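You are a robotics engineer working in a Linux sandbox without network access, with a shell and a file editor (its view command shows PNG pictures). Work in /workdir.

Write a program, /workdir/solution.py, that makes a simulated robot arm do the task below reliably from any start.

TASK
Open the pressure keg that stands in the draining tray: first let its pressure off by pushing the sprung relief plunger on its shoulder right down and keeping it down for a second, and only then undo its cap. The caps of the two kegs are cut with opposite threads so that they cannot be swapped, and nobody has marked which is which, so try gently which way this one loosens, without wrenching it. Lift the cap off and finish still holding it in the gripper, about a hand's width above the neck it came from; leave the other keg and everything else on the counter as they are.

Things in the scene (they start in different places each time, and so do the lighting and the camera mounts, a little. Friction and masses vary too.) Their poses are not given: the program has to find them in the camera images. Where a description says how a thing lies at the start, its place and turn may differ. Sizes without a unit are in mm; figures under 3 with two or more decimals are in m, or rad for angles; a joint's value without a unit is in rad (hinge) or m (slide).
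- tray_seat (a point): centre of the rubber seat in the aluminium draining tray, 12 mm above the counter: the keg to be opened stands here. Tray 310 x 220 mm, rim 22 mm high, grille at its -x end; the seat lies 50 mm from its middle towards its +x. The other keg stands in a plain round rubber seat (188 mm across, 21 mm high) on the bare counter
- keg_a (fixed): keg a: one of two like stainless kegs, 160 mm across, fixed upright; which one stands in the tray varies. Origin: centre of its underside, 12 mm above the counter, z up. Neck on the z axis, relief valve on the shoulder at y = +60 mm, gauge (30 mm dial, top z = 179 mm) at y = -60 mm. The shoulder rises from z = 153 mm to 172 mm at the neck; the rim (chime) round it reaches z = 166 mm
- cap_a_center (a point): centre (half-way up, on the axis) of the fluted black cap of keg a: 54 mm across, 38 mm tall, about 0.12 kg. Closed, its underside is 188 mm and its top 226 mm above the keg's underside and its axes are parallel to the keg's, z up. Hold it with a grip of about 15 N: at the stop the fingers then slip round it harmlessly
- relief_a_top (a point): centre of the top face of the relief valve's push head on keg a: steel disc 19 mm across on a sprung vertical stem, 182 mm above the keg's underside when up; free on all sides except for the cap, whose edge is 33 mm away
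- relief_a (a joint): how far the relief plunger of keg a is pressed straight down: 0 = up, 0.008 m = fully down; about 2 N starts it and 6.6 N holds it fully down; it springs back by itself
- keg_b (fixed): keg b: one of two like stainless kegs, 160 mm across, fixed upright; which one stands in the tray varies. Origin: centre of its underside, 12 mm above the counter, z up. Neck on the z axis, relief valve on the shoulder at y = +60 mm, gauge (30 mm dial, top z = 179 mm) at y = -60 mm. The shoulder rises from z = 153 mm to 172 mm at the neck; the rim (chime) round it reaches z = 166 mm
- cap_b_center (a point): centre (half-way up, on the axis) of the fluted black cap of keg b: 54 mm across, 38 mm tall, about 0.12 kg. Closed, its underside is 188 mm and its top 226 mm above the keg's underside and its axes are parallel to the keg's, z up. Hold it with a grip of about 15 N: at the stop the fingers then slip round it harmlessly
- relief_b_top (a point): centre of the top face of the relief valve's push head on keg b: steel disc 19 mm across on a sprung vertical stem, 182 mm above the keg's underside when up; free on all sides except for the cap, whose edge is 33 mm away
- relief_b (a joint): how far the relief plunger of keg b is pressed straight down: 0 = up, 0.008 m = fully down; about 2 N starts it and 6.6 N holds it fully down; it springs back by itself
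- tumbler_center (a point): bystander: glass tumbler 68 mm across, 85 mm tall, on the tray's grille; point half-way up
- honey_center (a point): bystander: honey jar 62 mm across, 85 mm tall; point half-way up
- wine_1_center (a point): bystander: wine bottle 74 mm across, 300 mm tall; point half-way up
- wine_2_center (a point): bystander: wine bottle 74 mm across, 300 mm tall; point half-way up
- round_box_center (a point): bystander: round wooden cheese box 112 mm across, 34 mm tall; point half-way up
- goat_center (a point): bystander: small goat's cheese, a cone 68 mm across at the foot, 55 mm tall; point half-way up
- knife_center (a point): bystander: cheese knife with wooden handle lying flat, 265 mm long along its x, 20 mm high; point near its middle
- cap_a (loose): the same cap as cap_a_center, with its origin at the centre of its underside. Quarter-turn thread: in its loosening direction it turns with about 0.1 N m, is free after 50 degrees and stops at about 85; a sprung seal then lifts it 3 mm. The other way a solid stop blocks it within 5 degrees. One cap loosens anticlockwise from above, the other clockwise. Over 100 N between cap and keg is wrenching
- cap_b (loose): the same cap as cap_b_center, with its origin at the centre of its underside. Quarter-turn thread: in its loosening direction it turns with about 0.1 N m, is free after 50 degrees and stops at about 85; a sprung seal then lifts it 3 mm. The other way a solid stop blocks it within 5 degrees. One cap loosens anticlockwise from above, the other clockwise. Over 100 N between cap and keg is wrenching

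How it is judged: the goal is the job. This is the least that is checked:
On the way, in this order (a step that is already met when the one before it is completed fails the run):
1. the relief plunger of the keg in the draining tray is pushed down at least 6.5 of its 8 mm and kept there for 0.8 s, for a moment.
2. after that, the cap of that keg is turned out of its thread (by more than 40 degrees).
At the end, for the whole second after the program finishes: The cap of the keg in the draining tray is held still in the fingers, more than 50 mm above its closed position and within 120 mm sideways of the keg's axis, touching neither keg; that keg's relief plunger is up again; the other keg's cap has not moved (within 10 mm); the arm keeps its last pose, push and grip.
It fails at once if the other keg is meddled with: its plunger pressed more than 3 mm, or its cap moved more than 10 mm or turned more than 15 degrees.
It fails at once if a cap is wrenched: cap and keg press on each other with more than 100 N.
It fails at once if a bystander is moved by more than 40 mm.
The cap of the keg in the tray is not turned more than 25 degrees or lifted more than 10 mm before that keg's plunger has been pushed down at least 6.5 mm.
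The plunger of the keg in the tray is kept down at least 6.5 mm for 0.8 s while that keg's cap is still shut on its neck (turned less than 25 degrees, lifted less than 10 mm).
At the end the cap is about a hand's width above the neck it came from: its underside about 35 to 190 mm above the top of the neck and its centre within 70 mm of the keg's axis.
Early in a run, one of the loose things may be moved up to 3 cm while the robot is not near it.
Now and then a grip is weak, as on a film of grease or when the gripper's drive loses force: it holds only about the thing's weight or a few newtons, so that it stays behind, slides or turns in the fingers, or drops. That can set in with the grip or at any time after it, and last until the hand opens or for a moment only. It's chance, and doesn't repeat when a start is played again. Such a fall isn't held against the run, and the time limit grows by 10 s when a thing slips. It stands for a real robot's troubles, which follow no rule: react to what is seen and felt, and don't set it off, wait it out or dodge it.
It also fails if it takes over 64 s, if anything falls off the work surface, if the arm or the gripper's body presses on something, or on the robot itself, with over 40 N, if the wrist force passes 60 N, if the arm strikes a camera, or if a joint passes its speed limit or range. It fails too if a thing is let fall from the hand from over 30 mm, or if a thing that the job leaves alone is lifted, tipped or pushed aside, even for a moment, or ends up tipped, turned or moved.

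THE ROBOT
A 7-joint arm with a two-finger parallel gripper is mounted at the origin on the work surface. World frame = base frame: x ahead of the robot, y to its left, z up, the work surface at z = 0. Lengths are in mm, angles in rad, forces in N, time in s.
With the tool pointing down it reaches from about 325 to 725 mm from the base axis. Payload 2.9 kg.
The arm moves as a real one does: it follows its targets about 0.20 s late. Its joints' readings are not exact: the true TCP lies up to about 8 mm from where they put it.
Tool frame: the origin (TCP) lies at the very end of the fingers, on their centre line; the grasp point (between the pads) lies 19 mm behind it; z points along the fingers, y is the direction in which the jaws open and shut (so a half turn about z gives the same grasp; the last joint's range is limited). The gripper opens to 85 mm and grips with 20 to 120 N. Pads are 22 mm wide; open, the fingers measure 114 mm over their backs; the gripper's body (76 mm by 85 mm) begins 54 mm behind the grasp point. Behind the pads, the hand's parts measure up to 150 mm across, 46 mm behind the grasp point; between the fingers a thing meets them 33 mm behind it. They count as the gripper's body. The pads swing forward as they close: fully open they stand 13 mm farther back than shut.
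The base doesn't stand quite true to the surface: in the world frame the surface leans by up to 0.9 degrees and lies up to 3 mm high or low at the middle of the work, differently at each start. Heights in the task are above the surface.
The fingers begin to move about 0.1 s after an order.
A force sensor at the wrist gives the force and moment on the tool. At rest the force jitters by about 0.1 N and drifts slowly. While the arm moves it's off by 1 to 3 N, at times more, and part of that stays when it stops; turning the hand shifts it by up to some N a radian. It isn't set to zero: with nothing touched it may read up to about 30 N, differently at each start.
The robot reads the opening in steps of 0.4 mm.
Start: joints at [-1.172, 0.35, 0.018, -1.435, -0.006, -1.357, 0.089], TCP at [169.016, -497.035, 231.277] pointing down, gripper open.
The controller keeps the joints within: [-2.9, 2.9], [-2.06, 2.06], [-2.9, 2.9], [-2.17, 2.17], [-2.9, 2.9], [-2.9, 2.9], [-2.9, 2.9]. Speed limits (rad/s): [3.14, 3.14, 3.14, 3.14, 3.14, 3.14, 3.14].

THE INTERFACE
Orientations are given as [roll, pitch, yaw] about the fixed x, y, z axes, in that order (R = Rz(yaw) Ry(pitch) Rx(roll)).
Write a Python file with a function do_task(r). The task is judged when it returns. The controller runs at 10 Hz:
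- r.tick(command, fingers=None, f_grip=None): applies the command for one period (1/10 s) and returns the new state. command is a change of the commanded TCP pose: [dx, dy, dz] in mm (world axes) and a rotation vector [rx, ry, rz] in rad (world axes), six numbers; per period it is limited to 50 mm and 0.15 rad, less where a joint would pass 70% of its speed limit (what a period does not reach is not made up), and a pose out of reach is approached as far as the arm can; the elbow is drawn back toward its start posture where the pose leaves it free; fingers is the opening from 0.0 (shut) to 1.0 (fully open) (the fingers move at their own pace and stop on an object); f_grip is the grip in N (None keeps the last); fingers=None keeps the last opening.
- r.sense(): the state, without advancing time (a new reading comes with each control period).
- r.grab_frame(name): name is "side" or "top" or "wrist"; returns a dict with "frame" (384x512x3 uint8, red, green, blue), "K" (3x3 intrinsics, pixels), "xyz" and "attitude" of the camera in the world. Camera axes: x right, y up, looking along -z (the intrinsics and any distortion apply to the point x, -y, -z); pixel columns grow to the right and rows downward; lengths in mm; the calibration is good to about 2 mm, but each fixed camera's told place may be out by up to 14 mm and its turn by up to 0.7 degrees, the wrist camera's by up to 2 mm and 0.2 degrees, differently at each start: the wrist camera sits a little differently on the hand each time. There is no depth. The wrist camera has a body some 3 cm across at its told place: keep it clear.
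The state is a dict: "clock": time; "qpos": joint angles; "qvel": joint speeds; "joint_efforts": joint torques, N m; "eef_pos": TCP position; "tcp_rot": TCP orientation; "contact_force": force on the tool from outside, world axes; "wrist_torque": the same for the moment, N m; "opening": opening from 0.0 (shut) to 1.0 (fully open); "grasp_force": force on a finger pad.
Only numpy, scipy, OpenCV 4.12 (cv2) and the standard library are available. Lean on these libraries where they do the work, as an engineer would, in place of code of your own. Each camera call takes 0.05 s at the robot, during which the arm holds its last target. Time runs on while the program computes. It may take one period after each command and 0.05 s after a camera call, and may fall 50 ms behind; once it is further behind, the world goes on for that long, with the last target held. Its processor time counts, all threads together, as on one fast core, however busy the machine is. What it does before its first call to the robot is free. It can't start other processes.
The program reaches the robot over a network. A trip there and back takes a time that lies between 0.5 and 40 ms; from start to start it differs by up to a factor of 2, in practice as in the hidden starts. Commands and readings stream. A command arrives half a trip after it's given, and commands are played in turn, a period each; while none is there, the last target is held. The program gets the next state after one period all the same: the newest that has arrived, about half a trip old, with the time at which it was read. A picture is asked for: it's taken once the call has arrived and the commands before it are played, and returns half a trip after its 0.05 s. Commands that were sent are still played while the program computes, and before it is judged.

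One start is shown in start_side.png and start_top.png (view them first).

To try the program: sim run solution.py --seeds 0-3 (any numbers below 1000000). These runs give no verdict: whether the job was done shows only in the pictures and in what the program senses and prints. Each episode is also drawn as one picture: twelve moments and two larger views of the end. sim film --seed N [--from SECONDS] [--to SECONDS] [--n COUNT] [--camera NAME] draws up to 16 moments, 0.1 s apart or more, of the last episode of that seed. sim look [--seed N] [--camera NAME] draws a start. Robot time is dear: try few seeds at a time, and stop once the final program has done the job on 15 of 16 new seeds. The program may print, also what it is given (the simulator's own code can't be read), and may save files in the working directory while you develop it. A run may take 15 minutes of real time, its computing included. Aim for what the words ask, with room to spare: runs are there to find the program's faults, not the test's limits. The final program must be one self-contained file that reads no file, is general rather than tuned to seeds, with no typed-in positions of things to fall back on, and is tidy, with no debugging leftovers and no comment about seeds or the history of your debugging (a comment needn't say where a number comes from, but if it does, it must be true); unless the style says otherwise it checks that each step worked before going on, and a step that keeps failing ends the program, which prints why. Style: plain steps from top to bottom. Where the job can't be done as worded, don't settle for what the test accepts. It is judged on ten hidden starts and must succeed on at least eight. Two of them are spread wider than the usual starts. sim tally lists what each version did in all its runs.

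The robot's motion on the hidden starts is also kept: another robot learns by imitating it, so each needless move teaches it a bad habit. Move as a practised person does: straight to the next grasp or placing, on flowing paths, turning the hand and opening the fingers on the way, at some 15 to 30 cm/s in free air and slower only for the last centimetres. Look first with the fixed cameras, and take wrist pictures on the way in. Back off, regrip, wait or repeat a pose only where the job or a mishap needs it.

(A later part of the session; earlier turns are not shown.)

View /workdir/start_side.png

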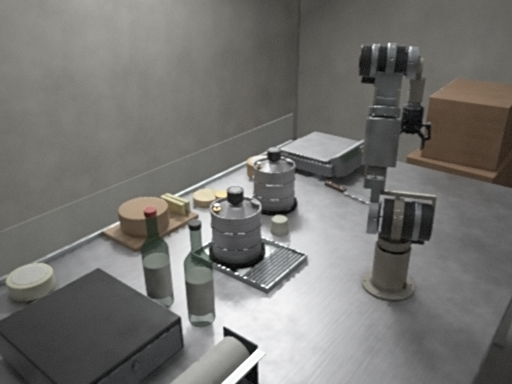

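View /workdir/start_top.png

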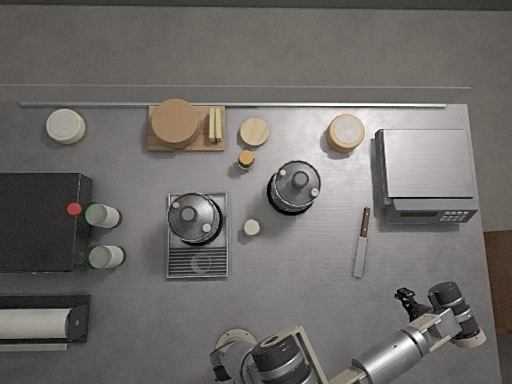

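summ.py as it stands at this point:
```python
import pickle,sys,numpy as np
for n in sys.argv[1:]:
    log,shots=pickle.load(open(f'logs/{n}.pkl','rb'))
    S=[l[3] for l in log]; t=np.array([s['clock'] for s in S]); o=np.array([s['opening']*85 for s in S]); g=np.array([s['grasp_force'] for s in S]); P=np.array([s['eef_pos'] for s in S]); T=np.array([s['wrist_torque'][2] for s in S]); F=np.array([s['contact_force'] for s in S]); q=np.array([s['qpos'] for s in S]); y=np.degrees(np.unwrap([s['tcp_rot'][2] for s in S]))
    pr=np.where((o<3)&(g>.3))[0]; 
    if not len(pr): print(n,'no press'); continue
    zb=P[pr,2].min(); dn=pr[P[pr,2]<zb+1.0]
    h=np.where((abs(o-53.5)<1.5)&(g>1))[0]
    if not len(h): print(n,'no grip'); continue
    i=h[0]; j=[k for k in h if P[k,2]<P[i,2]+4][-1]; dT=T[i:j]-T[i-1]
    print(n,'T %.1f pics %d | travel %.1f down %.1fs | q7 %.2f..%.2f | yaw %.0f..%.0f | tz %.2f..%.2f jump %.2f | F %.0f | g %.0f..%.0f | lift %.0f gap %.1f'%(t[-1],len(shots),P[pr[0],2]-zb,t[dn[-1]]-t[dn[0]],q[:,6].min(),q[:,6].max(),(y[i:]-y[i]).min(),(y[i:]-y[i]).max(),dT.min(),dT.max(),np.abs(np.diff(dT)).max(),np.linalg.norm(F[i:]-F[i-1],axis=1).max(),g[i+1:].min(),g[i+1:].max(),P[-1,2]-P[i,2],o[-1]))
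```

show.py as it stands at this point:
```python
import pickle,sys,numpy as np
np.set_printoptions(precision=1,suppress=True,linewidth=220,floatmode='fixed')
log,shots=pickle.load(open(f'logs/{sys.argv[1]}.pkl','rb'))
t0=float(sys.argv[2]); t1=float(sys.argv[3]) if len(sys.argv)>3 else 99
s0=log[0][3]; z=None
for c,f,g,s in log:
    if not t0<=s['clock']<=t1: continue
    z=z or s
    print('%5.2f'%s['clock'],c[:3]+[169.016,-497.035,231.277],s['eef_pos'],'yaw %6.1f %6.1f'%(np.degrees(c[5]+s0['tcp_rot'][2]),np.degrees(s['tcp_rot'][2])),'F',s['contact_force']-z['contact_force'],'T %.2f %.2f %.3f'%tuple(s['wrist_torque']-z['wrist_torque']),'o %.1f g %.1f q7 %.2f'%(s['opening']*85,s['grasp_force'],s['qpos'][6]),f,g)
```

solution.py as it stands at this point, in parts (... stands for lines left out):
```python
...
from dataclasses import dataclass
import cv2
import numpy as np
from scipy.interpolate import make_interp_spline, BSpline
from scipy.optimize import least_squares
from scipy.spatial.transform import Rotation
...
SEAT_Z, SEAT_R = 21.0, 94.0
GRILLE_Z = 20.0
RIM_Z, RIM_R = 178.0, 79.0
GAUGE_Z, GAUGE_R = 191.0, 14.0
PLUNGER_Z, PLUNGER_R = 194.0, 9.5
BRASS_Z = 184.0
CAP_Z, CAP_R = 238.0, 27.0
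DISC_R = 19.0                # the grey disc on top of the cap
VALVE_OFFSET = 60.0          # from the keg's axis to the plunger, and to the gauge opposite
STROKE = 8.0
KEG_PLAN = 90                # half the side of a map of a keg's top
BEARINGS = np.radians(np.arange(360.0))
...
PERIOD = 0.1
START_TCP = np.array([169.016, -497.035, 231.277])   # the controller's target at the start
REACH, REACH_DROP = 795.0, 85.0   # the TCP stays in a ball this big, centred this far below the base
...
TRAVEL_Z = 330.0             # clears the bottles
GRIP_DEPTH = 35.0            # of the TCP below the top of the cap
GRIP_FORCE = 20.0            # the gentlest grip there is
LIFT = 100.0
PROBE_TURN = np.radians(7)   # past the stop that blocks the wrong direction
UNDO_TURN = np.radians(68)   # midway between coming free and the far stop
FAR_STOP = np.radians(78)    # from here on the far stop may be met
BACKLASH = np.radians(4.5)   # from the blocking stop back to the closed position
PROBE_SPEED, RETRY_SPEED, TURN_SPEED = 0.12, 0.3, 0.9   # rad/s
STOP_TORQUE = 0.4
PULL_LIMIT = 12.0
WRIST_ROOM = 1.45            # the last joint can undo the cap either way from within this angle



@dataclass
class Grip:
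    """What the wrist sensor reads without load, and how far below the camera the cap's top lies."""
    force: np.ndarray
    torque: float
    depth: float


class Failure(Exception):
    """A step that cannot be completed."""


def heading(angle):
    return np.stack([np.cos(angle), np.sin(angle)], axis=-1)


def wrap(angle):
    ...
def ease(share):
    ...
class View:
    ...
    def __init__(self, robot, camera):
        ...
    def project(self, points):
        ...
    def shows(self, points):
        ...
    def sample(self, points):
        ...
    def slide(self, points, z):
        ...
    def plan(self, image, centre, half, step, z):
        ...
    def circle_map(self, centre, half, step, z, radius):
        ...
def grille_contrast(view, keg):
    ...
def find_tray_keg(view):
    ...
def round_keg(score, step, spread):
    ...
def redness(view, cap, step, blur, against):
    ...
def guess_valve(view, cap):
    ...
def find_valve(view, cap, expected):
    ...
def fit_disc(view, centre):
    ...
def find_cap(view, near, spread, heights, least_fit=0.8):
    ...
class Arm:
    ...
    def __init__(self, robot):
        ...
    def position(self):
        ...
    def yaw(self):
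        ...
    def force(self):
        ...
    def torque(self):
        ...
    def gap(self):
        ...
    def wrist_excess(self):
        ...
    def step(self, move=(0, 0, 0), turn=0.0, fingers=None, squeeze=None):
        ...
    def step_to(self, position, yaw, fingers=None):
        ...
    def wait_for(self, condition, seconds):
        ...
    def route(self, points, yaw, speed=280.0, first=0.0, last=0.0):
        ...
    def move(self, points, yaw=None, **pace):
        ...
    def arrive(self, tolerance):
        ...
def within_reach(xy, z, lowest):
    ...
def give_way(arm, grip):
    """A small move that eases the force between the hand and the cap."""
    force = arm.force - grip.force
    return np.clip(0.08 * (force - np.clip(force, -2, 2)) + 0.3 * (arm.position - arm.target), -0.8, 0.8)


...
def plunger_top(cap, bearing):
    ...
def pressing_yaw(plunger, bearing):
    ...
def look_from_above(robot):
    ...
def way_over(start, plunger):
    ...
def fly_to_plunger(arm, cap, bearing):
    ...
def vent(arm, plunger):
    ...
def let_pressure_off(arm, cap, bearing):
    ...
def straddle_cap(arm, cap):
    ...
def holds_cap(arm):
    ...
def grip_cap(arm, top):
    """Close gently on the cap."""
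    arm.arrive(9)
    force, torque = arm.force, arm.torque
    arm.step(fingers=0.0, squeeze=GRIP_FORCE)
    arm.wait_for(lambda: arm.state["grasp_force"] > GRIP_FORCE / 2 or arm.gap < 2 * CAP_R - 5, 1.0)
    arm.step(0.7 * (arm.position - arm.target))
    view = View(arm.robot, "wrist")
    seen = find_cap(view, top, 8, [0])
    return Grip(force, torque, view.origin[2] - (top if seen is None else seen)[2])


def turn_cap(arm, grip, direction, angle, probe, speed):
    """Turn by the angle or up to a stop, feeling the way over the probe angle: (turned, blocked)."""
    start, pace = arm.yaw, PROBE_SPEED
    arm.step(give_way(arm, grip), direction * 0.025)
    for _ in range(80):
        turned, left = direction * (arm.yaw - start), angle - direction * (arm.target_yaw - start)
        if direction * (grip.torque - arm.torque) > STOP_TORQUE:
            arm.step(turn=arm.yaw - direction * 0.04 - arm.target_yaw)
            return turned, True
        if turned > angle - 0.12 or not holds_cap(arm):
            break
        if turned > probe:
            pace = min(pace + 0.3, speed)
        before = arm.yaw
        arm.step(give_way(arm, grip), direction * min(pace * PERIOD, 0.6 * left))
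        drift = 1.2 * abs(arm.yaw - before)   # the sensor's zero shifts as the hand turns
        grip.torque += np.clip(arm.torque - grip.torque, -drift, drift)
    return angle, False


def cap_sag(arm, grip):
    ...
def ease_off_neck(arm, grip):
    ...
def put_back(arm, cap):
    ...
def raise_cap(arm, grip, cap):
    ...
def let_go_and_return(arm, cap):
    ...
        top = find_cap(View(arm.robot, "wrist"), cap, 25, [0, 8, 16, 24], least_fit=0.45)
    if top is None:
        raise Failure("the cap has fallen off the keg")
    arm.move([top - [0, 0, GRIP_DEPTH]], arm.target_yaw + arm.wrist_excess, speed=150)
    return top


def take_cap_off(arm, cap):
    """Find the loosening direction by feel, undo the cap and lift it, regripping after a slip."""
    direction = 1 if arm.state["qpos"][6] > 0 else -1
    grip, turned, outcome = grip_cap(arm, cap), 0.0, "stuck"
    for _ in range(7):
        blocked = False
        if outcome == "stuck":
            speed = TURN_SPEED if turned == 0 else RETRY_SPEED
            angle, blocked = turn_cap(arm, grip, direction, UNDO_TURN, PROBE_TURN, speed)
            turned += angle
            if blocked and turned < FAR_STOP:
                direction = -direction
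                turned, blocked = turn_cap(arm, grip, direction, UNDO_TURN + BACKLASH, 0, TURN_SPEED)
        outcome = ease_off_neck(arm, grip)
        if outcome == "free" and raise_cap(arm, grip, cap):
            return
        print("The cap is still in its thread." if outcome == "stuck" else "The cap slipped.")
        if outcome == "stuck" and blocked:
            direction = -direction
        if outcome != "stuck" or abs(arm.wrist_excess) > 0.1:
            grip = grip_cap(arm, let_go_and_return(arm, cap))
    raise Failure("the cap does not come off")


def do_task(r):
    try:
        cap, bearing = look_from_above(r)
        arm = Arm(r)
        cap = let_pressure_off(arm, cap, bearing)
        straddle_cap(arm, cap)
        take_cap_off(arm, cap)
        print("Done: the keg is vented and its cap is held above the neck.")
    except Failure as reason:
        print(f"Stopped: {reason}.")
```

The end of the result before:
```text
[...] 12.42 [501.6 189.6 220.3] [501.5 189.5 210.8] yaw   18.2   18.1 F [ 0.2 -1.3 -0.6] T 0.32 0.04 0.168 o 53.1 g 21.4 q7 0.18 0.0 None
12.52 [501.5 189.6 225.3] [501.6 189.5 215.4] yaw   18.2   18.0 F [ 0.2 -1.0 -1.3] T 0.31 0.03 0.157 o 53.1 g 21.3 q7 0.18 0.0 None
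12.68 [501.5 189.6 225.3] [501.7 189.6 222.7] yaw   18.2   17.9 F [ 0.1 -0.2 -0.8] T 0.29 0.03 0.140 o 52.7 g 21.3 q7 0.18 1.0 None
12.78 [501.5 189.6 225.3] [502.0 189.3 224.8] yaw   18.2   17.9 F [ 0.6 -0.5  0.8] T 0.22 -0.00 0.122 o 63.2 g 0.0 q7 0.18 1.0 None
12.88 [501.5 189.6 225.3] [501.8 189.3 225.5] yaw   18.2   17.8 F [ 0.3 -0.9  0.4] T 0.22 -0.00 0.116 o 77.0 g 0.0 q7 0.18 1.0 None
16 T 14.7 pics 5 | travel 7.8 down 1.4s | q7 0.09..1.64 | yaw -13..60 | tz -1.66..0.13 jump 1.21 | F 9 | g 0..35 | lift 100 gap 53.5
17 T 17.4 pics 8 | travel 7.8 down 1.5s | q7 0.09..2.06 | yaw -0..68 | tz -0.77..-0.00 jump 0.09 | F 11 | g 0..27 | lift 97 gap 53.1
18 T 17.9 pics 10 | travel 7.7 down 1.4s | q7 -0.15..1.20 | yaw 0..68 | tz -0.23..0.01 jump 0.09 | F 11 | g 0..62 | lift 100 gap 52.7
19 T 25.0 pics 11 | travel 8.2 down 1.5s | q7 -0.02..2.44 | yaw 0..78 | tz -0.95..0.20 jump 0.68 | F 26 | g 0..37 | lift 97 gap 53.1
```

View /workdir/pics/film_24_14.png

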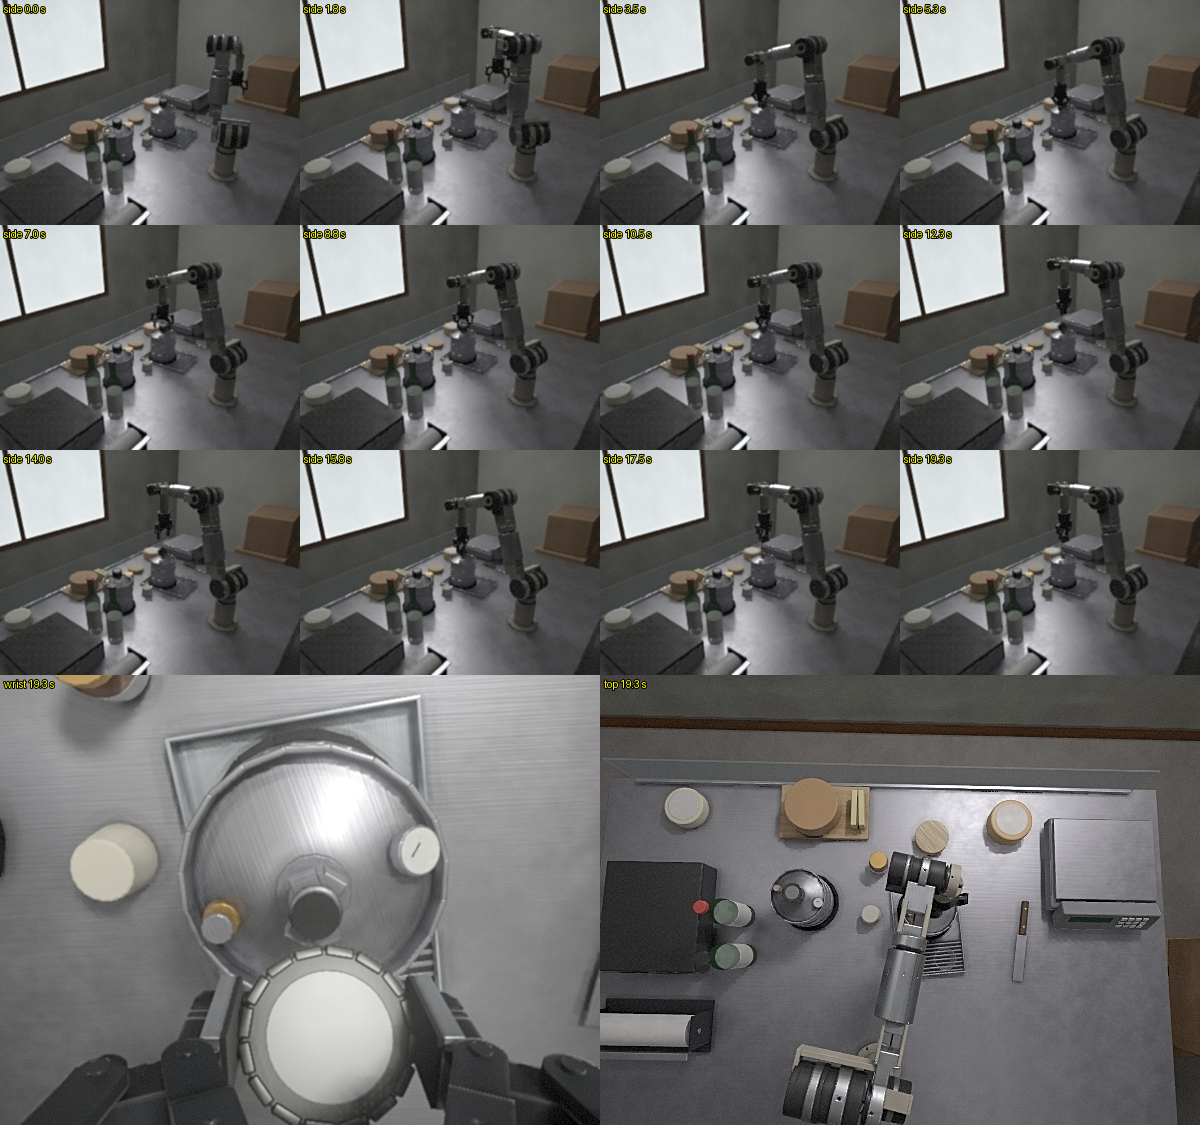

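```bash
cd /workdir; python3 - <<'E'
s=open('solution.py').read()
def rep(a,b):
    global s
    assert s.count(a)==1,(a,s.count(a)); s=s.replace(a,b)
def between(a,b,new):
    global s
    i=s.index(a); j=s.index(b,i); s=s[:i]+new+s[j:]
between('@dataclass','class Failure','''@dataclass
class Grip:
    """What is noted when the cap is gripped."""
    force: np.ndarray        # the wrist sensor's readings without load
    torque: float
    place: np.ndarray        # of the TCP
    depth: float             # of the cap's top below the wrist camera


''')
rep('Grip(force, torque, view','Grip(force, torque, arm.position, view')
rep('''    return np.clip(0.08 * (force - np.clip(force, -2, 2)) + 0.3 * (arm.position - arm.target), -0.8, 0.8)
''','''    move = 0.08 * (force - np.clip(force, -2, 2)) + 0.2 * (arm.position - arm.target)
    return np.clip(arm.target + np.clip(move, -0.8, 0.8), grip.place - 4, grip.place + 4) - arm.target
''')
rep('''    """Turn by the angle or up to a stop, feeling the way over the probe angle: (turned, blocked)."""
    start, pace = arm.yaw, PROBE_SPEED
''','''    """Turn the cap, very slowly over the probe angle.

    Returns the angle turned and how it ended: "turned", "blocked" by a stop, or "slipped".
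    """
    start, pace, pad_force = arm.yaw, PROBE_SPEED, arm.state["grasp_force"]
''')
rep('''            return turned, True
        if turned > angle - 0.12 or not holds_cap(arm):
            break
''','''            return turned, "blocked"
        # Fingers that slide round the cap are pushed apart by its flutes.
        if arm.state["grasp_force"] > max(pad_force, GRIP_FORCE) + 8 or not holds_cap(arm):
            arm.step(turn=arm.yaw - arm.target_yaw)
            return turned, "slipped"
        if turned > angle - 0.12:
            break
''')
rep('return angle, False','return angle, "turned"')
between('def take_cap_off','def do_task','''def take_cap_off(arm, cap):
    """Find the loosening direction by feel, undo the cap and lift it, regripping after a slip."""
    direction = 1 if arm.state["qpos"][6] > 0 else -1
    grip, turned, in_thread = grip_cap(arm, cap), 0.0, True
    for _ in range(7):
        turn = "turned"
        if in_thread:
            # After a mishap the cap's angle is unknown, so a stop may come at any moment.
            speed = TURN_SPEED if turned == 0 else RETRY_SPEED
            angle, turn = turn_cap(arm, grip, direction, UNDO_TURN, PROBE_TURN, speed)
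            turned += angle
            if turn == "blocked" and turned < FAR_STOP:
                direction = -direction
                turned, turn = turn_cap(arm, grip, direction, UNDO_TURN + BACKLASH, 0, TURN_SPEED)
        outcome = "slipped" if turn == "slipped" else ease_off_neck(arm, grip)
        if outcome == "free" and raise_cap(arm, grip, cap):
            return
        print("The cap is still in its thread." if outcome == "stuck" else "The cap slipped.")
        in_thread = outcome == "stuck" or turn == "slipped"
        if outcome == "stuck" and turn == "blocked":
            direction = -direction
        if outcome != "stuck" or abs(arm.wrist_excess) > 0.1:
            grip = grip_cap(arm, let_go_and_return(arm, cap))
    raise Failure("the cap does not come off")


''')
open('solution.py','w').write(s)
E
sed -n '1,50p;205,520p' solution.py
```

```text
"""Vent the keg in the draining tray, undo its cap and hold the cap above the neck.

Lengths are in mm, angles in rad, forces in N, moments in N m. The tool points down throughout.
"""
from dataclasses import dataclass

import cv2
import numpy as np
from scipy.interpolate import make_interp_spline, BSpline
from scipy.optimize import least_squares
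from scipy.spatial.transform import Rotation

# The scene: heights above the counter, and radii.
SEAT_Z, SEAT_R = 21.0, 94.0
GRILLE_Z = 20.0
RIM_Z, RIM_R = 178.0, 79.0
GAUGE_Z, GAUGE_R = 191.0, 14.0
PLUNGER_Z, PLUNGER_R = 194.0, 9.5
BRASS_Z = 184.0
CAP_Z, CAP_R = 238.0, 27.0
DISC_R = 19.0                # the grey disc on top of the cap
VALVE_OFFSET = 60.0          # from the keg's axis to the plunger, and to the gauge opposite
STROKE = 8.0
KEG_PLAN = 90                # half the side of a map of a keg's top
BEARINGS = np.radians(np.arange(360.0))

# The robot.
PERIOD = 0.1
START_TCP = np.array([169.016, -497.035, 231.277])   # the controller's target at the start
REACH, REACH_DROP = 795.0, 85.0   # the TCP stays in a ball this big, centred this far below the base

# The way the job is done.
TRAVEL_Z = 330.0             # clears the bottles
GRIP_DEPTH = 35.0            # of the TCP below the top of the cap
GRIP_FORCE = 20.0            # the gentlest grip there is
LIFT = 100.0
PROBE_TURN = np.radians(7)   # past the stop that blocks the wrong direction
UNDO_TURN = np.radians(68)   # midway between coming free and the far stop
FAR_STOP = np.radians(78)    # from here on the far stop may be met
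BACKLASH = np.radians(4.5)   # from the blocking stop back to the closed position
PROBE_SPEED, RETRY_SPEED, TURN_SPEED = 0.12, 0.3, 0.9   # rad/s
STOP_TORQUE = 0.4
PULL_LIMIT = 12.0
WRIST_ROOM = 1.45            # the last joint can undo the cap either way from within this angle



@dataclass
class Grip:
    """What is noted when the cap is gripped."""
        fit = least_squares(lambda c: np.linalg.norm(view.slide(edge, c[2]) - c, axis=1) - DISC_R,
                            centre, loss="cauchy", f_scale=0.25, max_nfev=15)
        centre = fit.x
    return centre, np.mean((np.abs(fit.fun) < 0.5) & (fall.max(axis=1) > 0.005))


def find_cap(view, near, spread, heights, least_fit=0.8):
    """The centre of the cap's top from the wrist camera, or None. Heights are relative to near."""
    half, guesses = spread + DISC_R + 4, []
    for z in near[2] + np.asarray(heights):
        _, best, _, place = cv2.minMaxLoc(view.circle_map(near, half, 1.0, z, DISC_R))
        guesses.append((best, *(near[:2] - half + place), z))
    for _, *guess in sorted(guesses, reverse=True)[:3]:
        centre, share = fit_disc(view, np.array(guess))
        if share > least_fit and abs(centre[2] - guess[2]) < 20:
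            return centre
    return None


# ---------------------------------------------------------------- moving

class Arm:
    """The robot together with its commanded position and yaw."""

    def __init__(self, robot):
        self.robot = robot
        self.state = robot.sense()
        at_start = np.linalg.norm(self.position - START_TCP) < 15
        self.target = START_TCP if at_start else self.position
        self.target_yaw = self.state["tcp_rot"][2]

    @property
    def position(self):
        return np.asarray(self.state["eef_pos"], float)

    @property
    def yaw(self):
        return self.target_yaw + wrap(self.state["tcp_rot"][2] - self.target_yaw)

    @property
    def force(self):
        return np.asarray(self.state["contact_force"], float)

    @property
    def torque(self):
        return self.state["wrist_torque"][2]

    @property
    def gap(self):
        return 85 * self.state["opening"]

    @property
    def wrist_excess(self):
        """The change of yaw that brings the last joint within WRIST_ROOM."""
        joint = self.state["qpos"][6]
        return joint - np.clip(joint, -WRIST_ROOM, WRIST_ROOM)

    def step(self, move=(0, 0, 0), turn=0.0, fingers=None, squeeze=None):
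        turn = float(np.clip(turn, -0.15, 0.15))
        self.state = self.robot.tick([*move, 0, 0, turn], fingers=fingers, f_grip=squeeze)
        self.target = self.target + move
        self.target_yaw += turn

    def step_to(self, position, yaw, fingers=None):
        self.step(position - self.target, yaw - self.target_yaw, fingers)

    def wait_for(self, condition, seconds):
        """Hold the target until the condition is met; tell whether it was."""
        for _ in range(round(seconds / PERIOD)):
            if condition():
                return True
            self.step()
        return condition()

    def route(self, points, yaw, speed=280.0, first=0.0, last=0.0):
        """Poses, one per period, on a smooth path that rounds the given points and ends on the last."""
        points = np.array([self.target, *points])
        degree = min(2, len(points) - 1)
        knots = np.pad(np.linspace(0, 1, len(points) - degree + 1), degree, mode="edge")
        path = BSpline(knots, points, degree)(np.linspace(0, 1, 200))
        pieces = np.linalg.norm(np.diff(path, axis=0), axis=1) + 1e-6
        gone = np.cumsum(pieces) - pieces / 2
        pace = np.minimum(np.sqrt(first ** 2 + 1200 * gone), np.sqrt(last ** 2 + 500 * (pieces.sum() - gone)))
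        times = np.append(0, np.cumsum(pieces / np.minimum(pace, speed)))
        seconds = max(times[-1], 1.4 * abs(yaw - self.target_yaw))
        shares = np.linspace(0, 1, int(seconds / PERIOD) + 2)[1:]
        positions = make_interp_spline(times, path, k=1)(shares * times[-1])
        return list(zip(positions, self.target_yaw + (yaw - self.target_yaw) * ease(shares / 0.8)))

    def move(self, points, yaw=None, **pace):
        for pose in self.route(points, self.target_yaw if yaw is None else yaw, **pace):
            self.step_to(*pose)

    def arrive(self, tolerance):
        """Let the arm catch up with its target, and make up any motion the controller dropped."""
        for _ in range(3):
            if self.wait_for(lambda: np.linalg.norm((self.position - self.target)[:2]) < tolerance, 0.8):
                return
            goal, self.target = self.target, self.position
            self.move([goal])
        raise Failure("the arm cannot reach the keg")


def within_reach(xy, z, lowest):
    """The point lowered, at most to the lowest height, and then drawn in until it is in reach."""
    radius = np.linalg.norm(xy)
    z = max(lowest, min(z, np.sqrt(max(REACH ** 2 - radius ** 2, 0)) - REACH_DROP))
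    return np.append(xy * min(1, np.sqrt(REACH ** 2 - (z + REACH_DROP) ** 2) / radius), z)


def give_way(arm, grip):
    """A small move that eases the force between the hand and the cap."""
    force = arm.force - grip.force
    move = 0.08 * (force - np.clip(force, -2, 2)) + 0.2 * (arm.position - arm.target)
    return np.clip(arm.target + np.clip(move, -0.8, 0.8), grip.place - 4, grip.place + 4) - arm.target


# ---------------------------------------------------------------- the steps

def plunger_top(cap, bearing):
    return cap + [*(VALVE_OFFSET * heading(bearing)), PLUNGER_Z - CAP_Z]


def pressing_yaw(plunger, bearing):
    """Narrow side of the fingers to the cap; the camera over the keg if the last joint allows."""
    azimuth = np.arctan2(plunger[1], plunger[0])
    twist = wrap(bearing + np.pi - azimuth)
    return azimuth + (twist if abs(twist) < 2.35 else wrap(twist + np.pi))


def look_from_above(robot):
    """Roughly where the top of the cap is, and the valve's bearing."""
    for _ in range(3):
        view = View(robot, "top")
        keg = find_tray_keg(view)
        if keg is not None:
            cap = np.append(keg, CAP_Z)
            return cap, guess_valve(view, cap)
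    raise Failure("no keg in a tray is seen")


def way_over(start, plunger):
    """Corners of a path up from start, across and round the base, to above the plunger."""
    way = plunger[:2] - start[:2]
    length = np.linalg.norm(way)
    corners = [plunger[:2]]
    if length > 200:
        near, far = start[:2] + way * 50 / length, plunger[:2] - way * min(180 / length, 0.5)
        middle = (near + far) / 2
        corners = [near, middle * max(1, 410 / np.linalg.norm(middle)), far, plunger[:2]]
    return [within_reach(xy, TRAVEL_Z, CAP_Z + 35) for xy in corners]


def fly_to_plunger(arm, cap, bearing):
    """Bring the shut fingers just above the plunger, steering by wrist pictures on the way in."""
    for _ in range(4):
        planned, planned_bearing = plunger_top(cap, bearing), bearing
        route = arm.route([*way_over(arm.target, planned), planned + [0, 0, 5]],
                          pressing_yaw(planned, bearing), last=20)
        shift, cap_seen, valve_seen, pause = np.zeros(3), False, False, 0
        while route:
            position, yaw = route[0]
            near = np.linalg.norm((arm.position - planned)[:2]) < 130
            low = near and position[2] < CAP_Z + 15
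            if near and (not valve_seen if low else pause <= 0):
                view, pause = View(arm.robot, "wrist"), 3
                found = find_cap(view, cap, 45, [0])
                if found is not None:
                    cap, cap_seen = found, True
                found = find_valve(view, cap, bearing) if cap_seen else None
                if found is not None:
                    bearing, valve_seen = found, True
            if low and not valve_seen or abs(wrap(bearing - planned_bearing)) > 0.3:
                break
            # Steer onto what was seen, and go down beside the cap only when in line.
            miss = plunger_top(cap, bearing) - planned - shift
            shift += miss * min(0.6, 8 / max(np.linalg.norm(miss), 1e-6))
            if not low or np.linalg.norm(miss) < 10:
                route.pop(0)
            arm.step_to(position + shift, yaw, fingers=0.0 if cap_seen else None)
            pause -= 1
        else:
            arm.arrive(4)
            return cap, bearing
        if not valve_seen:
            arm.step(fingers=1.0)
            arm.move([within_reach(arm.target[:2], TRAVEL_Z, CAP_Z + 35),
                      within_reach(cap[:2], TRAVEL_Z, CAP_Z + 35)])
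    raise Failure("the wrist camera does not find the cap and the relief valve")


def vent(arm, plunger):
    """Push the plunger onto its end stop and keep it there; tell whether that worked."""
    bottom, held = plunger[2] - STROKE, 0
    free, trace = [arm.force[2]], []
    for _ in range(50):
        height = arm.position[2]
        if height > plunger[2] + 2:
            free.append(arm.force[2])
        push = arm.force[2] - np.median(free)
        trace.append((height, push))
        if push > 10 and abs(height - bottom) > 6 or height < bottom - 7:
            return False
        if held == 0 and push <= 10:
            rise = -1.8 if push < 4 else -1.1
        elif held == 0:
            # A plunger pushes back on the way down, unlike anything solid.
            spring = [force for z, force in trace if 1 < z - height < 5]
            if not spring or np.median(spring) < 2:
                return False
            rise = height - 2.5 - arm.target[2]
        else:
            rise = 0.1 * (push - np.clip(push, 13, 18))
        held = held + 1 if push > (8.5 if held else 10) else 0
        if held > 12:
            return True
        arm.step([0, 0, rise])
    return False


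def let_pressure_off(arm, cap, bearing):
    """Vent the keg; return the top of its cap as seen from close by."""
    for _ in range(3):
        cap, bearing = fly_to_plunger(arm, cap, bearing)
        if vent(arm, plunger_top(cap, bearing)):
            return cap
        print("The plunger did not go down as it should; looking again.")
        arm.move([np.append(arm.target[:2], CAP_Z + 35)])
        arm.step(fingers=1.0)
        arm.move([within_reach(cap[:2], TRAVEL_Z, CAP_Z + 35)])
    raise Failure("the relief plunger cannot be held down")


def straddle_cap(arm, cap):
    """Rise off the plunger, open, and swing in level with the cap, a finger on each side of it."""
    start, yaw, turn = arm.target, arm.target_yaw, arm.wrist_excess
    rise, offset = cap[2] - GRIP_DEPTH - start[2], np.append((start - cap)[:2], 0)
    for share in (0.4, 0.8, 1.0):
        arm.step_to(start + [0, 0, rise * share], yaw)
    arm.step(fingers=1.0)
    if not arm.wait_for(lambda: arm.gap > 5, 1.5):
        raise Failure("the fingers do not open")
    ticks = max(8, int(14 * abs(turn)))
    for share in ease(np.arange(1, ticks + 1) / ticks):
        swung = Rotation.from_euler("z", turn * share).apply(offset * (1 - share))
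        arm.step_to(cap + swung - [0, 0, GRIP_DEPTH], yaw + turn * share)


def holds_cap(arm):
    return abs(arm.gap - 2 * CAP_R) < 5


def grip_cap(arm, top):
    """Close gently on the cap."""
    arm.arrive(9)
    force, torque = arm.force, arm.torque
    arm.step(fingers=0.0, squeeze=GRIP_FORCE)
    arm.wait_for(lambda: arm.state["grasp_force"] > GRIP_FORCE / 2 or arm.gap < 2 * CAP_R - 5, 1.0)
    arm.step(0.7 * (arm.position - arm.target))
    view = View(arm.robot, "wrist")
    seen = find_cap(view, top, 8, [0])
    return Grip(force, torque, arm.position, view.origin[2] - (top if seen is None else seen)[2])


def turn_cap(arm, grip, direction, angle, probe, speed):
    """Turn the cap, very slowly over the probe angle.

    Returns the angle turned and how it ended: "turned", "blocked" by a stop, or "slipped".
    """
    start, pace, pad_force = arm.yaw, PROBE_SPEED, arm.state["grasp_force"]
    arm.step(give_way(arm, grip), direction * 0.025)
    for _ in range(80):
        turned, left = direction * (arm.yaw - start), angle - direction * (arm.target_yaw - start)
        if direction * (grip.torque - arm.torque) > STOP_TORQUE:
            arm.step(turn=arm.yaw - direction * 0.04 - arm.target_yaw)
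            return turned, "blocked"
        # Fingers that slide round the cap are pushed apart by its flutes.
        if arm.state["grasp_force"] > max(pad_force, GRIP_FORCE) + 8 or not holds_cap(arm):
            arm.step(turn=arm.yaw - arm.target_yaw)
            return turned, "slipped"
        if turned > angle - 0.12:
            break
        if turned > probe:
            pace = min(pace + 0.3, speed)
        before = arm.yaw
        arm.step(give_way(arm, grip), direction * min(pace * PERIOD, 0.6 * left))
        drift = 1.2 * abs(arm.yaw - before)   # the sensor's zero shifts as the hand turns
        grip.torque += np.clip(arm.torque - grip.torque, -drift, drift)
    return angle, "turned"


def cap_sag(arm, grip):
    """How far the cap is seen to hang below its place in the fingers; NaN if it is not seen."""
    view = View(arm.robot, "wrist")
    place = np.append(arm.position[:2], view.origin[2] - grip.depth)
    found = find_cap(view, place, 8, [0, -10, -20, -30])
    return np.nan if found is None else place[2] - found[2]


def ease_off_neck(arm, grip):
    """Pull up lightly. The cap is "stuck" in its thread, has "slipped" in the fingers, or is "free"."""
    start = arm.position[2]
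    for _ in range(25):
        risen = arm.position[2] - start
        if (grip.force - arm.force)[2] > PULL_LIMIT:
            break
        if not holds_cap(arm):
            return "slipped"
        if risen > 12:
            return "slipped" if cap_sag(arm, grip) > 7 else "free"
        arm.step([*give_way(arm, grip)[:2], 2.0 if risen < 4 else 5.0])
    arm.step([0, 0, arm.position[2] - arm.target[2]])
    arm.wait_for(lambda: (grip.force - arm.force)[2] < 4, 0.6)
    return "slipped" if arm.position[2] - start > 4 else "stuck"
```

```bash
cd /workdir; python3 - <<'E'
s=open('solution.py').read()
def rep(a,b):
    global s
    assert s.count(a)==1,(a,s.count(a)); s=s.replace(a,b)
rep('\n\n\n\n@dataclass','\n\n\n@dataclass')
rep('make_interp_spline, BSpline','BSpline, make_interp_spline')
rep('''            arm.step_to(position + shift, yaw, fingers=0.0 if cap_seen else None)
''','''            position = position + shift
            position = within_reach(position[:2], position[2], min(position[2], CAP_Z + 15))
            arm.step_to(position, yaw, fingers=0.0 if cap_seen else None)
''')
rep('''        if outcome == "stuck" and turn == "blocked":
            direction = -direction
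''','''        if outcome == "stuck" and turn == "blocked" or turn == "slipped" and turned < EARLY_SLIP:
            direction = -direction
''')
rep('''BACKLASH =''','''EARLY_SLIP = np.radians(25)  # a slip this soon suggests the wrong direction
BACKLASH =''')
rep('''        if held > 12:
            return True
''','''        if held > HOLD_TIME / PERIOD:
            print(f"Plunger held on its stop with {push:.0f} N, {plunger[2] - height:.1f} mm below its seen top.")
            return True
''')
rep('''LIFT = 100.0
''','''HOLD_TIME = 1.2              # s, with the plunger right down
LIFT = 100.0
''')
rep('''raise_cap(arm, grip, cap):
            return
''','''raise_cap(arm, grip, cap):
            print("The cap came off", "anticlockwise." if direction > 0 else "clockwise.")
            return
''')
rep('held > HOLD_TIME / PERIOD','held > round(HOLD_TIME / PERIOD)')
open('solution.py','w').write(s)
E
cat solution.py logwrap.py > dev.py; sim run dev.py --seeds 16-19; python3 summ.py 20 21 22 23
```

```text
seed 16: ran (14.02 s, 0.14 s of it while the program computed)
  peaks (forces smoothed over 0.04 s; joint_speed as a share of its limit): {'wrist_N': 18.59, 'joint_speed': 0.36}
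  printed:
    Plunger held on its stop with 19 N, 12.0 mm below its seen top.
    The cap came off anticlockwise.
    Done: the keg is vented and its cap is held above the neck.
    log 20
seed 17: ran (15.47 s, 0.1 s of it while the program computed)
  peaks (forces smoothed over 0.04 s; joint_speed as a share of its limit): {'wrist_N': 19.96, 'joint_speed': 0.28}
  printed:
    Plunger held on its stop with 18 N, 10.4 mm below its seen top.
    The cap came off anticlockwise.
    Done: the keg is vented and its cap is held above the neck.
    log 23
seed 18: ran (14.94 s, 0.12 s of it while the program computed)
  peaks (forces smoothed over 0.04 s; joint_speed as a share of its limit): {'wrist_N': 19.44, 'joint_speed': 0.29}
  printed:
    Plunger held on its stop with 18 N, 11.1 mm below its seen top.
    The cap came off clockwise.
    Done: the keg is vented and its cap is held above the neck.
    log 22
seed 19: ran (14.58 s, 0.16 s of it while the program computed)
  peaks (forces smoothed over 0.04 s; joint_speed as a share of its limit): {'wrist_N': 23.76, 'joint_speed': 0.3}
  printed:
    Plunger held on its stop with 17 N, 10.3 mm below its seen top.
    The cap came off clockwise.
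    Done: the keg is vented and its cap is held above the neck.
    log 21
seed 16 drawn, picture: /workdir/pics/film_28_16.png
seed 17 drawn, picture: /workdir/pics/film_28_17.png
seed 18 drawn, picture: /workdir/pics/film_28_18.png
seed 19 drawn, picture: /workdir/pics/film_28_19.png
4 run
20 T 12.6 pics 6 | travel 8.3 down 1.5s | q7 0.09..1.76 | yaw -0..68 | tz -0.14..0.14 jump 0.09 | F 12 | g 22..23 | lift 98 gap 53.5
21 T 13.2 pics 6 | travel 8.3 down 1.4s | q7 0.09..2.42 | yaw -65..8 | tz -0.92..0.12 jump 0.61 | F 13 | g 22..26 | lift 100 gap 53.5
22 T 13.6 pics 6 | travel 7.6 down 1.5s | q7 0.09..2.09 | yaw -63..9 | tz -0.94..0.08 jump 0.68 | F 14 | g 23..24 | lift 100 gap 53.5
23 T 14.1 pics 6 | travel 7.2 down 1.5s | q7 -1.64..0.09 | yaw -7..65 | tz -0.54..1.06 jump 0.59 | F 11 | g 22..24 | lift 101 gap 53.5
```

```bash
cd /workdir; python3 - <<'E'
import pickle,numpy as np
from solution import *
class F:
    def __init__(s,f): s.f=f
    def grab_frame(s,n): return s.f
np.set_printoptions(precision=2,suppress=True,linewidth=250)
for n in [0,1,2,3,4,6,7,8,9,10,13,14,15,18,19,20,21,22,23]:
    log,shots=pickle.load(open(f'logs/{n}.pkl','rb')); S=[l[3] for l in log]
    P=[s for s in S if s['opening']<.03 and s['grasp_force']>.3]; zb=min(s['eef_pos'][2] for s in P)
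    cap,b=look_from_above(F(shots[0][1]))
    for k,f,s in shots[1:]:
        if s['clock']<P[0]['clock']:
            c=find_cap(View(F(f),''),cap,45,[0]); cap=cap if c is None else c
    i=[k for k,s in enumerate(S) if abs(s['opening']*85-53.5)<1.5 and s['grasp_force']>5][0]
    y=np.degrees(np.unwrap([s['tcp_rot'][2] for s in S])); T=np.array([s['wrist_torque'][2] for s in S])
    d=np.abs(T[i:i+20]-T[i-2]); j=i+d.argmax()
    print(n,'depth %.1f'%(cap[2]-44-zb),'grip xy err',(S[i+1]['eef_pos']-cap)[:2], (np.abs(y[j-4:j+1]-y[i+1]),d[j-i-4:j-i+1]) if d.max()>.6 else '')
E
```

```text
0 depth 9.9 grip xy err [ 2.47 -2.88] 
1 depth 8.9 grip xy err [-1.74 -3.08] (array([3.93, 5.1 , 7.83, 8.49, 8.74]), array([0.23, 1.07, 1.15, 1.2 , 1.3 ]))
2 depth 11.5 grip xy err [0.   2.63] 
3 depth 8.7 grip xy err [ 0.42 -1.78] 
4 depth 6.5 grip xy err [-2.78  3.  ] (array([4.13, 4.81, 5.44, 5.96, 6.44]), array([0.13, 0.19, 0.26, 0.57, 0.88]))
6 depth 9.8 grip xy err [-0.4  -0.56] 
7 depth 10.9 grip xy err [-0.    0.39] 
8 depth 9.1 grip xy err [0.18 1.84] (array([4.18, 4.84, 5.45, 5.92, 6.32]), array([0.06, 0.15, 0.3 , 0.58, 0.8 ]))
9 depth 12.5 grip xy err [ 0.15 -1.82] (array([4.09, 4.76, 5.34, 5.88, 6.33]), array([0.2 , 0.22, 0.41, 0.7 , 0.92]))
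10 depth 7.8 grip xy err [ 1.   -1.28] 
13 depth 11.3 grip xy err [1.35 1.65] 
14 depth 11.8 grip xy err [-1.78  2.36] (array([4.81, 5.47, 6.02, 6.56, 7.04]), array([0.09, 0.17, 0.4 , 0.72, 0.95]))
15 depth 11.7 grip xy err [1.24 4.23] 
18 depth 11.1 grip xy err [-0.69  3.14] 
19 depth 8.4 grip xy err [-1.71  0.94] 
20 depth 12.0 grip xy err [1.61 6.46] 
21 depth 10.4 grip xy err [-1.24  1.69] (array([5.45, 6.07, 6.6 , 7.16, 7.73]), array([0.12, 0.24, 0.51, 0.82, 0.92]))
22 depth 11.2 grip xy err [-0.5   3.07] (array([6.09, 6.75, 7.25, 7.79, 8.69]), array([0.26, 0.29, 0.54, 0.81, 0.93]))
23 depth 10.5 grip xy err [-0.14 -0.9 ] (array([4.34, 5.07, 5.7 , 6.26, 6.78]), array([0.14, 0.19, 0.41, 0.74, 1.06]))
```

```bash
cd /workdir; python3 show.py 20 6.4 9.2 | cut -c1-150; python3 - <<'E'
import pickle,numpy as np
for n in (20,23):
    S=[l[3] for l in pickle.load(open(f'logs/{n}.pkl','rb'))[0]]
    P=np.array([s['eef_pos'] for s in S]); t=np.array([s['clock'] for s in S]); print((np.linalg.norm(np.diff(P,axis=0),axis=1)/np.diff(t)).round().astype(int))
E
```

```text
 6.47 [ 503.0 -264.0  207.4] [ 519.4 -243.4  209.4] yaw -110.5 -115.2 F [0.0 0.0 0.0] T 0.00 0.00 0.000 o 68.6 g 0.0 q7 1.67 None None
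 6.58 [ 497.9 -273.8  207.4] [ 513.1 -251.0  209.6] yaw -107.4 -112.8 F [-2.0 -0.0 -0.7] T -0.06 0.05 -0.002 o 81.7 g 0.0 q7 1.62 None None
 6.67 [ 494.2 -282.7  207.4] [ 507.6 -259.5  209.6] yaw -104.7 -110.1 F [-1.7  0.4 -1.7] T -0.07 0.06 0.006 o 84.9 g 0.0 q7 1.55 None None
 6.78 [ 492.2 -289.2  207.4] [ 502.8 -268.4  209.5] yaw -102.7 -107.3 F [-0.8 -1.0 -1.6] T -0.08 0.05 0.008 o 84.9 g 0.0 q7 1.48 None None
 6.88 [ 491.6 -291.7  207.4] [ 498.1 -277.6  209.3] yaw -102.0 -105.1 F [-0.7 -0.2 -1.2] T -0.07 0.07 0.010 o 84.9 g 0.0 q7 1.43 None None
 6.97 [ 491.6 -291.7  207.4] [ 492.5 -287.1  209.4] yaw -102.0 -103.7 F [-1.3 -0.7 -1.4] T -0.13 0.09 0.010 o 84.9 g 0.0 q7 1.39 None None
 7.08 [ 491.6 -291.7  207.4] [ 489.6 -291.2  209.6] yaw -102.0 -102.9 F [-0.9 -0.4 -1.3] T -0.12 0.10 0.016 o 84.9 g 0.0 q7 1.37 0.0 20.0
 7.17 [ 491.6 -291.7  207.4] [ 491.0 -289.6  209.4] yaw -102.0 -102.1 F [-1.2 -0.1 -1.4] T -0.13 0.10 0.023 o 76.2 g 0.0 q7 1.36 None None
 7.28 [ 491.6 -291.7  207.4] [ 493.5 -286.3  209.3] yaw -102.0 -101.5 F [-1.0  0.3 -1.5] T -0.05 0.07 0.026 o 62.5 g 0.0 q7 1.35 None None
 7.38 [ 491.6 -291.7  207.4] [ 493.1 -285.2  209.2] yaw -102.0 -101.9 F [-7.9  3.9  6.5] T 0.65 1.58 -0.045 o 53.5 g 22.8 q7 1.36 None None
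 7.47 [ 492.7 -287.2  208.7] [ 493.2 -285.2  209.2] yaw -102.0 -101.9 F [-8.5  5.3  7.0] T 0.87 1.58 -0.045 o 53.5 g 22.9 q7 1.36 None None
 7.65 [ 492.3 -286.4  209.3] [ 493.1 -285.2  209.2] yaw -100.6 -102.0 F [-7.5  3.9  5.8] T 0.62 1.39 -0.007 o 53.5 g 22.7 q7 1.36 None None
 7.75 [ 492.2 -286.0  209.7] [ 493.1 -285.2  209.2] yaw  -99.9 -101.8 F [-6.7  3.6  5.2] T 0.60 1.33 -0.095 o 53.5 g 22.7 q7 1.36 None None
 7.85 [ 492.1 -285.7  210.0] [ 493.1 -285.2  209.2] yaw  -99.2 -101.1 F [-6.2  3.3  5.3] T 0.54 1.25 -0.109 o 53.5 g 22.7 q7 1.35 None None
 7.95 [ 492.0 -285.4  210.2] [ 493.0 -285.3  209.2] yaw  -98.5 -100.5 F [-5.9  3.1  5.1] T 0.50 1.17 -0.083 o 53.5 g 22.7 q7 1.34 None None
 8.05 [ 492.0 -285.2  210.3] [ 493.0 -285.3  209.2] yaw  -97.8  -99.8 F [-5.4  3.0  4.8] T 0.46 1.13 -0.111 o 53.5 g 22.7 q7 1.32 None None
 8.15 [ 492.0 -285.1  210.5] [ 492.9 -285.3  209.2] yaw  -97.1  -99.1 F [-5.7  2.9  5.0] T 0.43 1.10 -0.105 o 53.5 g 22.7 q7 1.31 None None
 8.25 [ 492.0 -285.0  210.6] [ 492.9 -285.3  209.2] yaw  -96.5  -98.5 F [-5.4  2.9  5.2] T 0.45 1.06 -0.086 o 53.5 g 22.7 q7 1.30 None None
 8.35 [ 492.0 -285.0  210.7] [ 492.9 -285.3  209.2] yaw  -95.8  -97.8 F [-5.4  2.9  5.5] T 0.42 1.07 -0.086 o 53.5 g 22.7 q7 1.29 None None
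 8.45 [ 492.0 -284.9  210.8] [ 492.8 -285.4  209.2] yaw  -95.1  -97.1 F [-5.4  2.8  5.0] T 0.40 1.08 -0.102 o 53.5 g 22.7 q7 1.28 None None
 8.55 [ 492.0 -284.9  210.8] [ 492.8 -285.4  209.2] yaw  -94.4  -96.5 F [-5.5  2.9  3.8] T 0.40 1.10 -0.095 o 53.5 g 22.6 q7 1.27 None None
 8.65 [ 492.0 -284.9  210.7] [ 492.8 -285.4  209.3] yaw  -93.7  -95.8 F [-5.5  2.8  3.6] T 0.43 1.15 -0.085 o 53.5 g 22.6 q7 1.25 None None
 8.75 [ 492.0 -284.8  210.7] [ 492.7 -285.4  209.3] yaw  -93.0  -95.1 F [-5.0  2.8  3.0] T 0.39 1.08 -0.085 o 53.5 g 22.5 q7 1.24 None None
 8.85 [ 492.0 -284.8  210.6] [ 492.7 -285.5  209.3] yaw  -92.3  -94.5 F [-5.3  3.0  3.5] T 0.42 1.14 -0.084 o 53.5 g 22.6 q7 1.23 None None
 8.95 [ 492.0 -284.8  210.6] [ 492.7 -285.5  209.2] yaw  -89.9  -93.7 F [-5.7  3.1  3.9] T 0.42 1.23 -0.082 o 53.5 g 22.6 q7 1.22 None None
 9.05 [ 491.9 -284.8  210.6] [ 492.7 -285.6  209.3] yaw  -85.8  -92.4 F [-5.9  3.5  1.7] T 0.45 1.29 -0.080 o 53.5 g 22.4 q7 1.20 None None
 9.15 [ 491.9 -284.8  210.4] [ 492.5 -285.7  209.3] yaw  -80.6  -89.9 F [-6.5  3.7  2.6] T 0.52 1.42 -0.077 o 53.5 g 22.5 q7 1.15 None None
[  1  17  59 109 161 214 252 261 262 269 274 276 276 277 276 276 276 261
 173 184 210 146 164 147 131 121  96  70  48  30  23  20  19  19  13  17
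  17  18  14   2   1   0   0   0   0   0   0   0   0   0   0   0   0   2
  34  45  46  39  22  24  36  99 101 101 104 111  50  21  42  12   0   0
   0   1   1   0   1   0   0   0   0   0   0   0   0   1   2   4   5   7
   7   5   4   5   6   5   3   3   2   1   1  15  18  28  28  34  41  56
  81 110 125 117 102  87  70  51  25  10   8   7   5]
[  1  16  57 102 148 212 265 293 289 277 273 271 270 269 276 276 275 275
 276 275 277 278 283 274 274 273 273 274 270 258 255 254 171 166 179 132
 159 147 131 122  94  68  45  29  23  20  19  14  17  17  18  15   4   1
   0   0   0   0   0   0   0   0   0   0   0   0   4  35  46  32  27  26
  55  61  95 110 107  92  65  33  16  11   7   0   0   0   0   0   1   1
   1   0   1   1   0   0   0   0   2   6   9   7   4   6   3   3   3   4
   4   4   3   3   2   2   2   6  17  18  30  38  47  45  40  75 110 123
 113  97  77  59  39  21  10   5   3   3]
```

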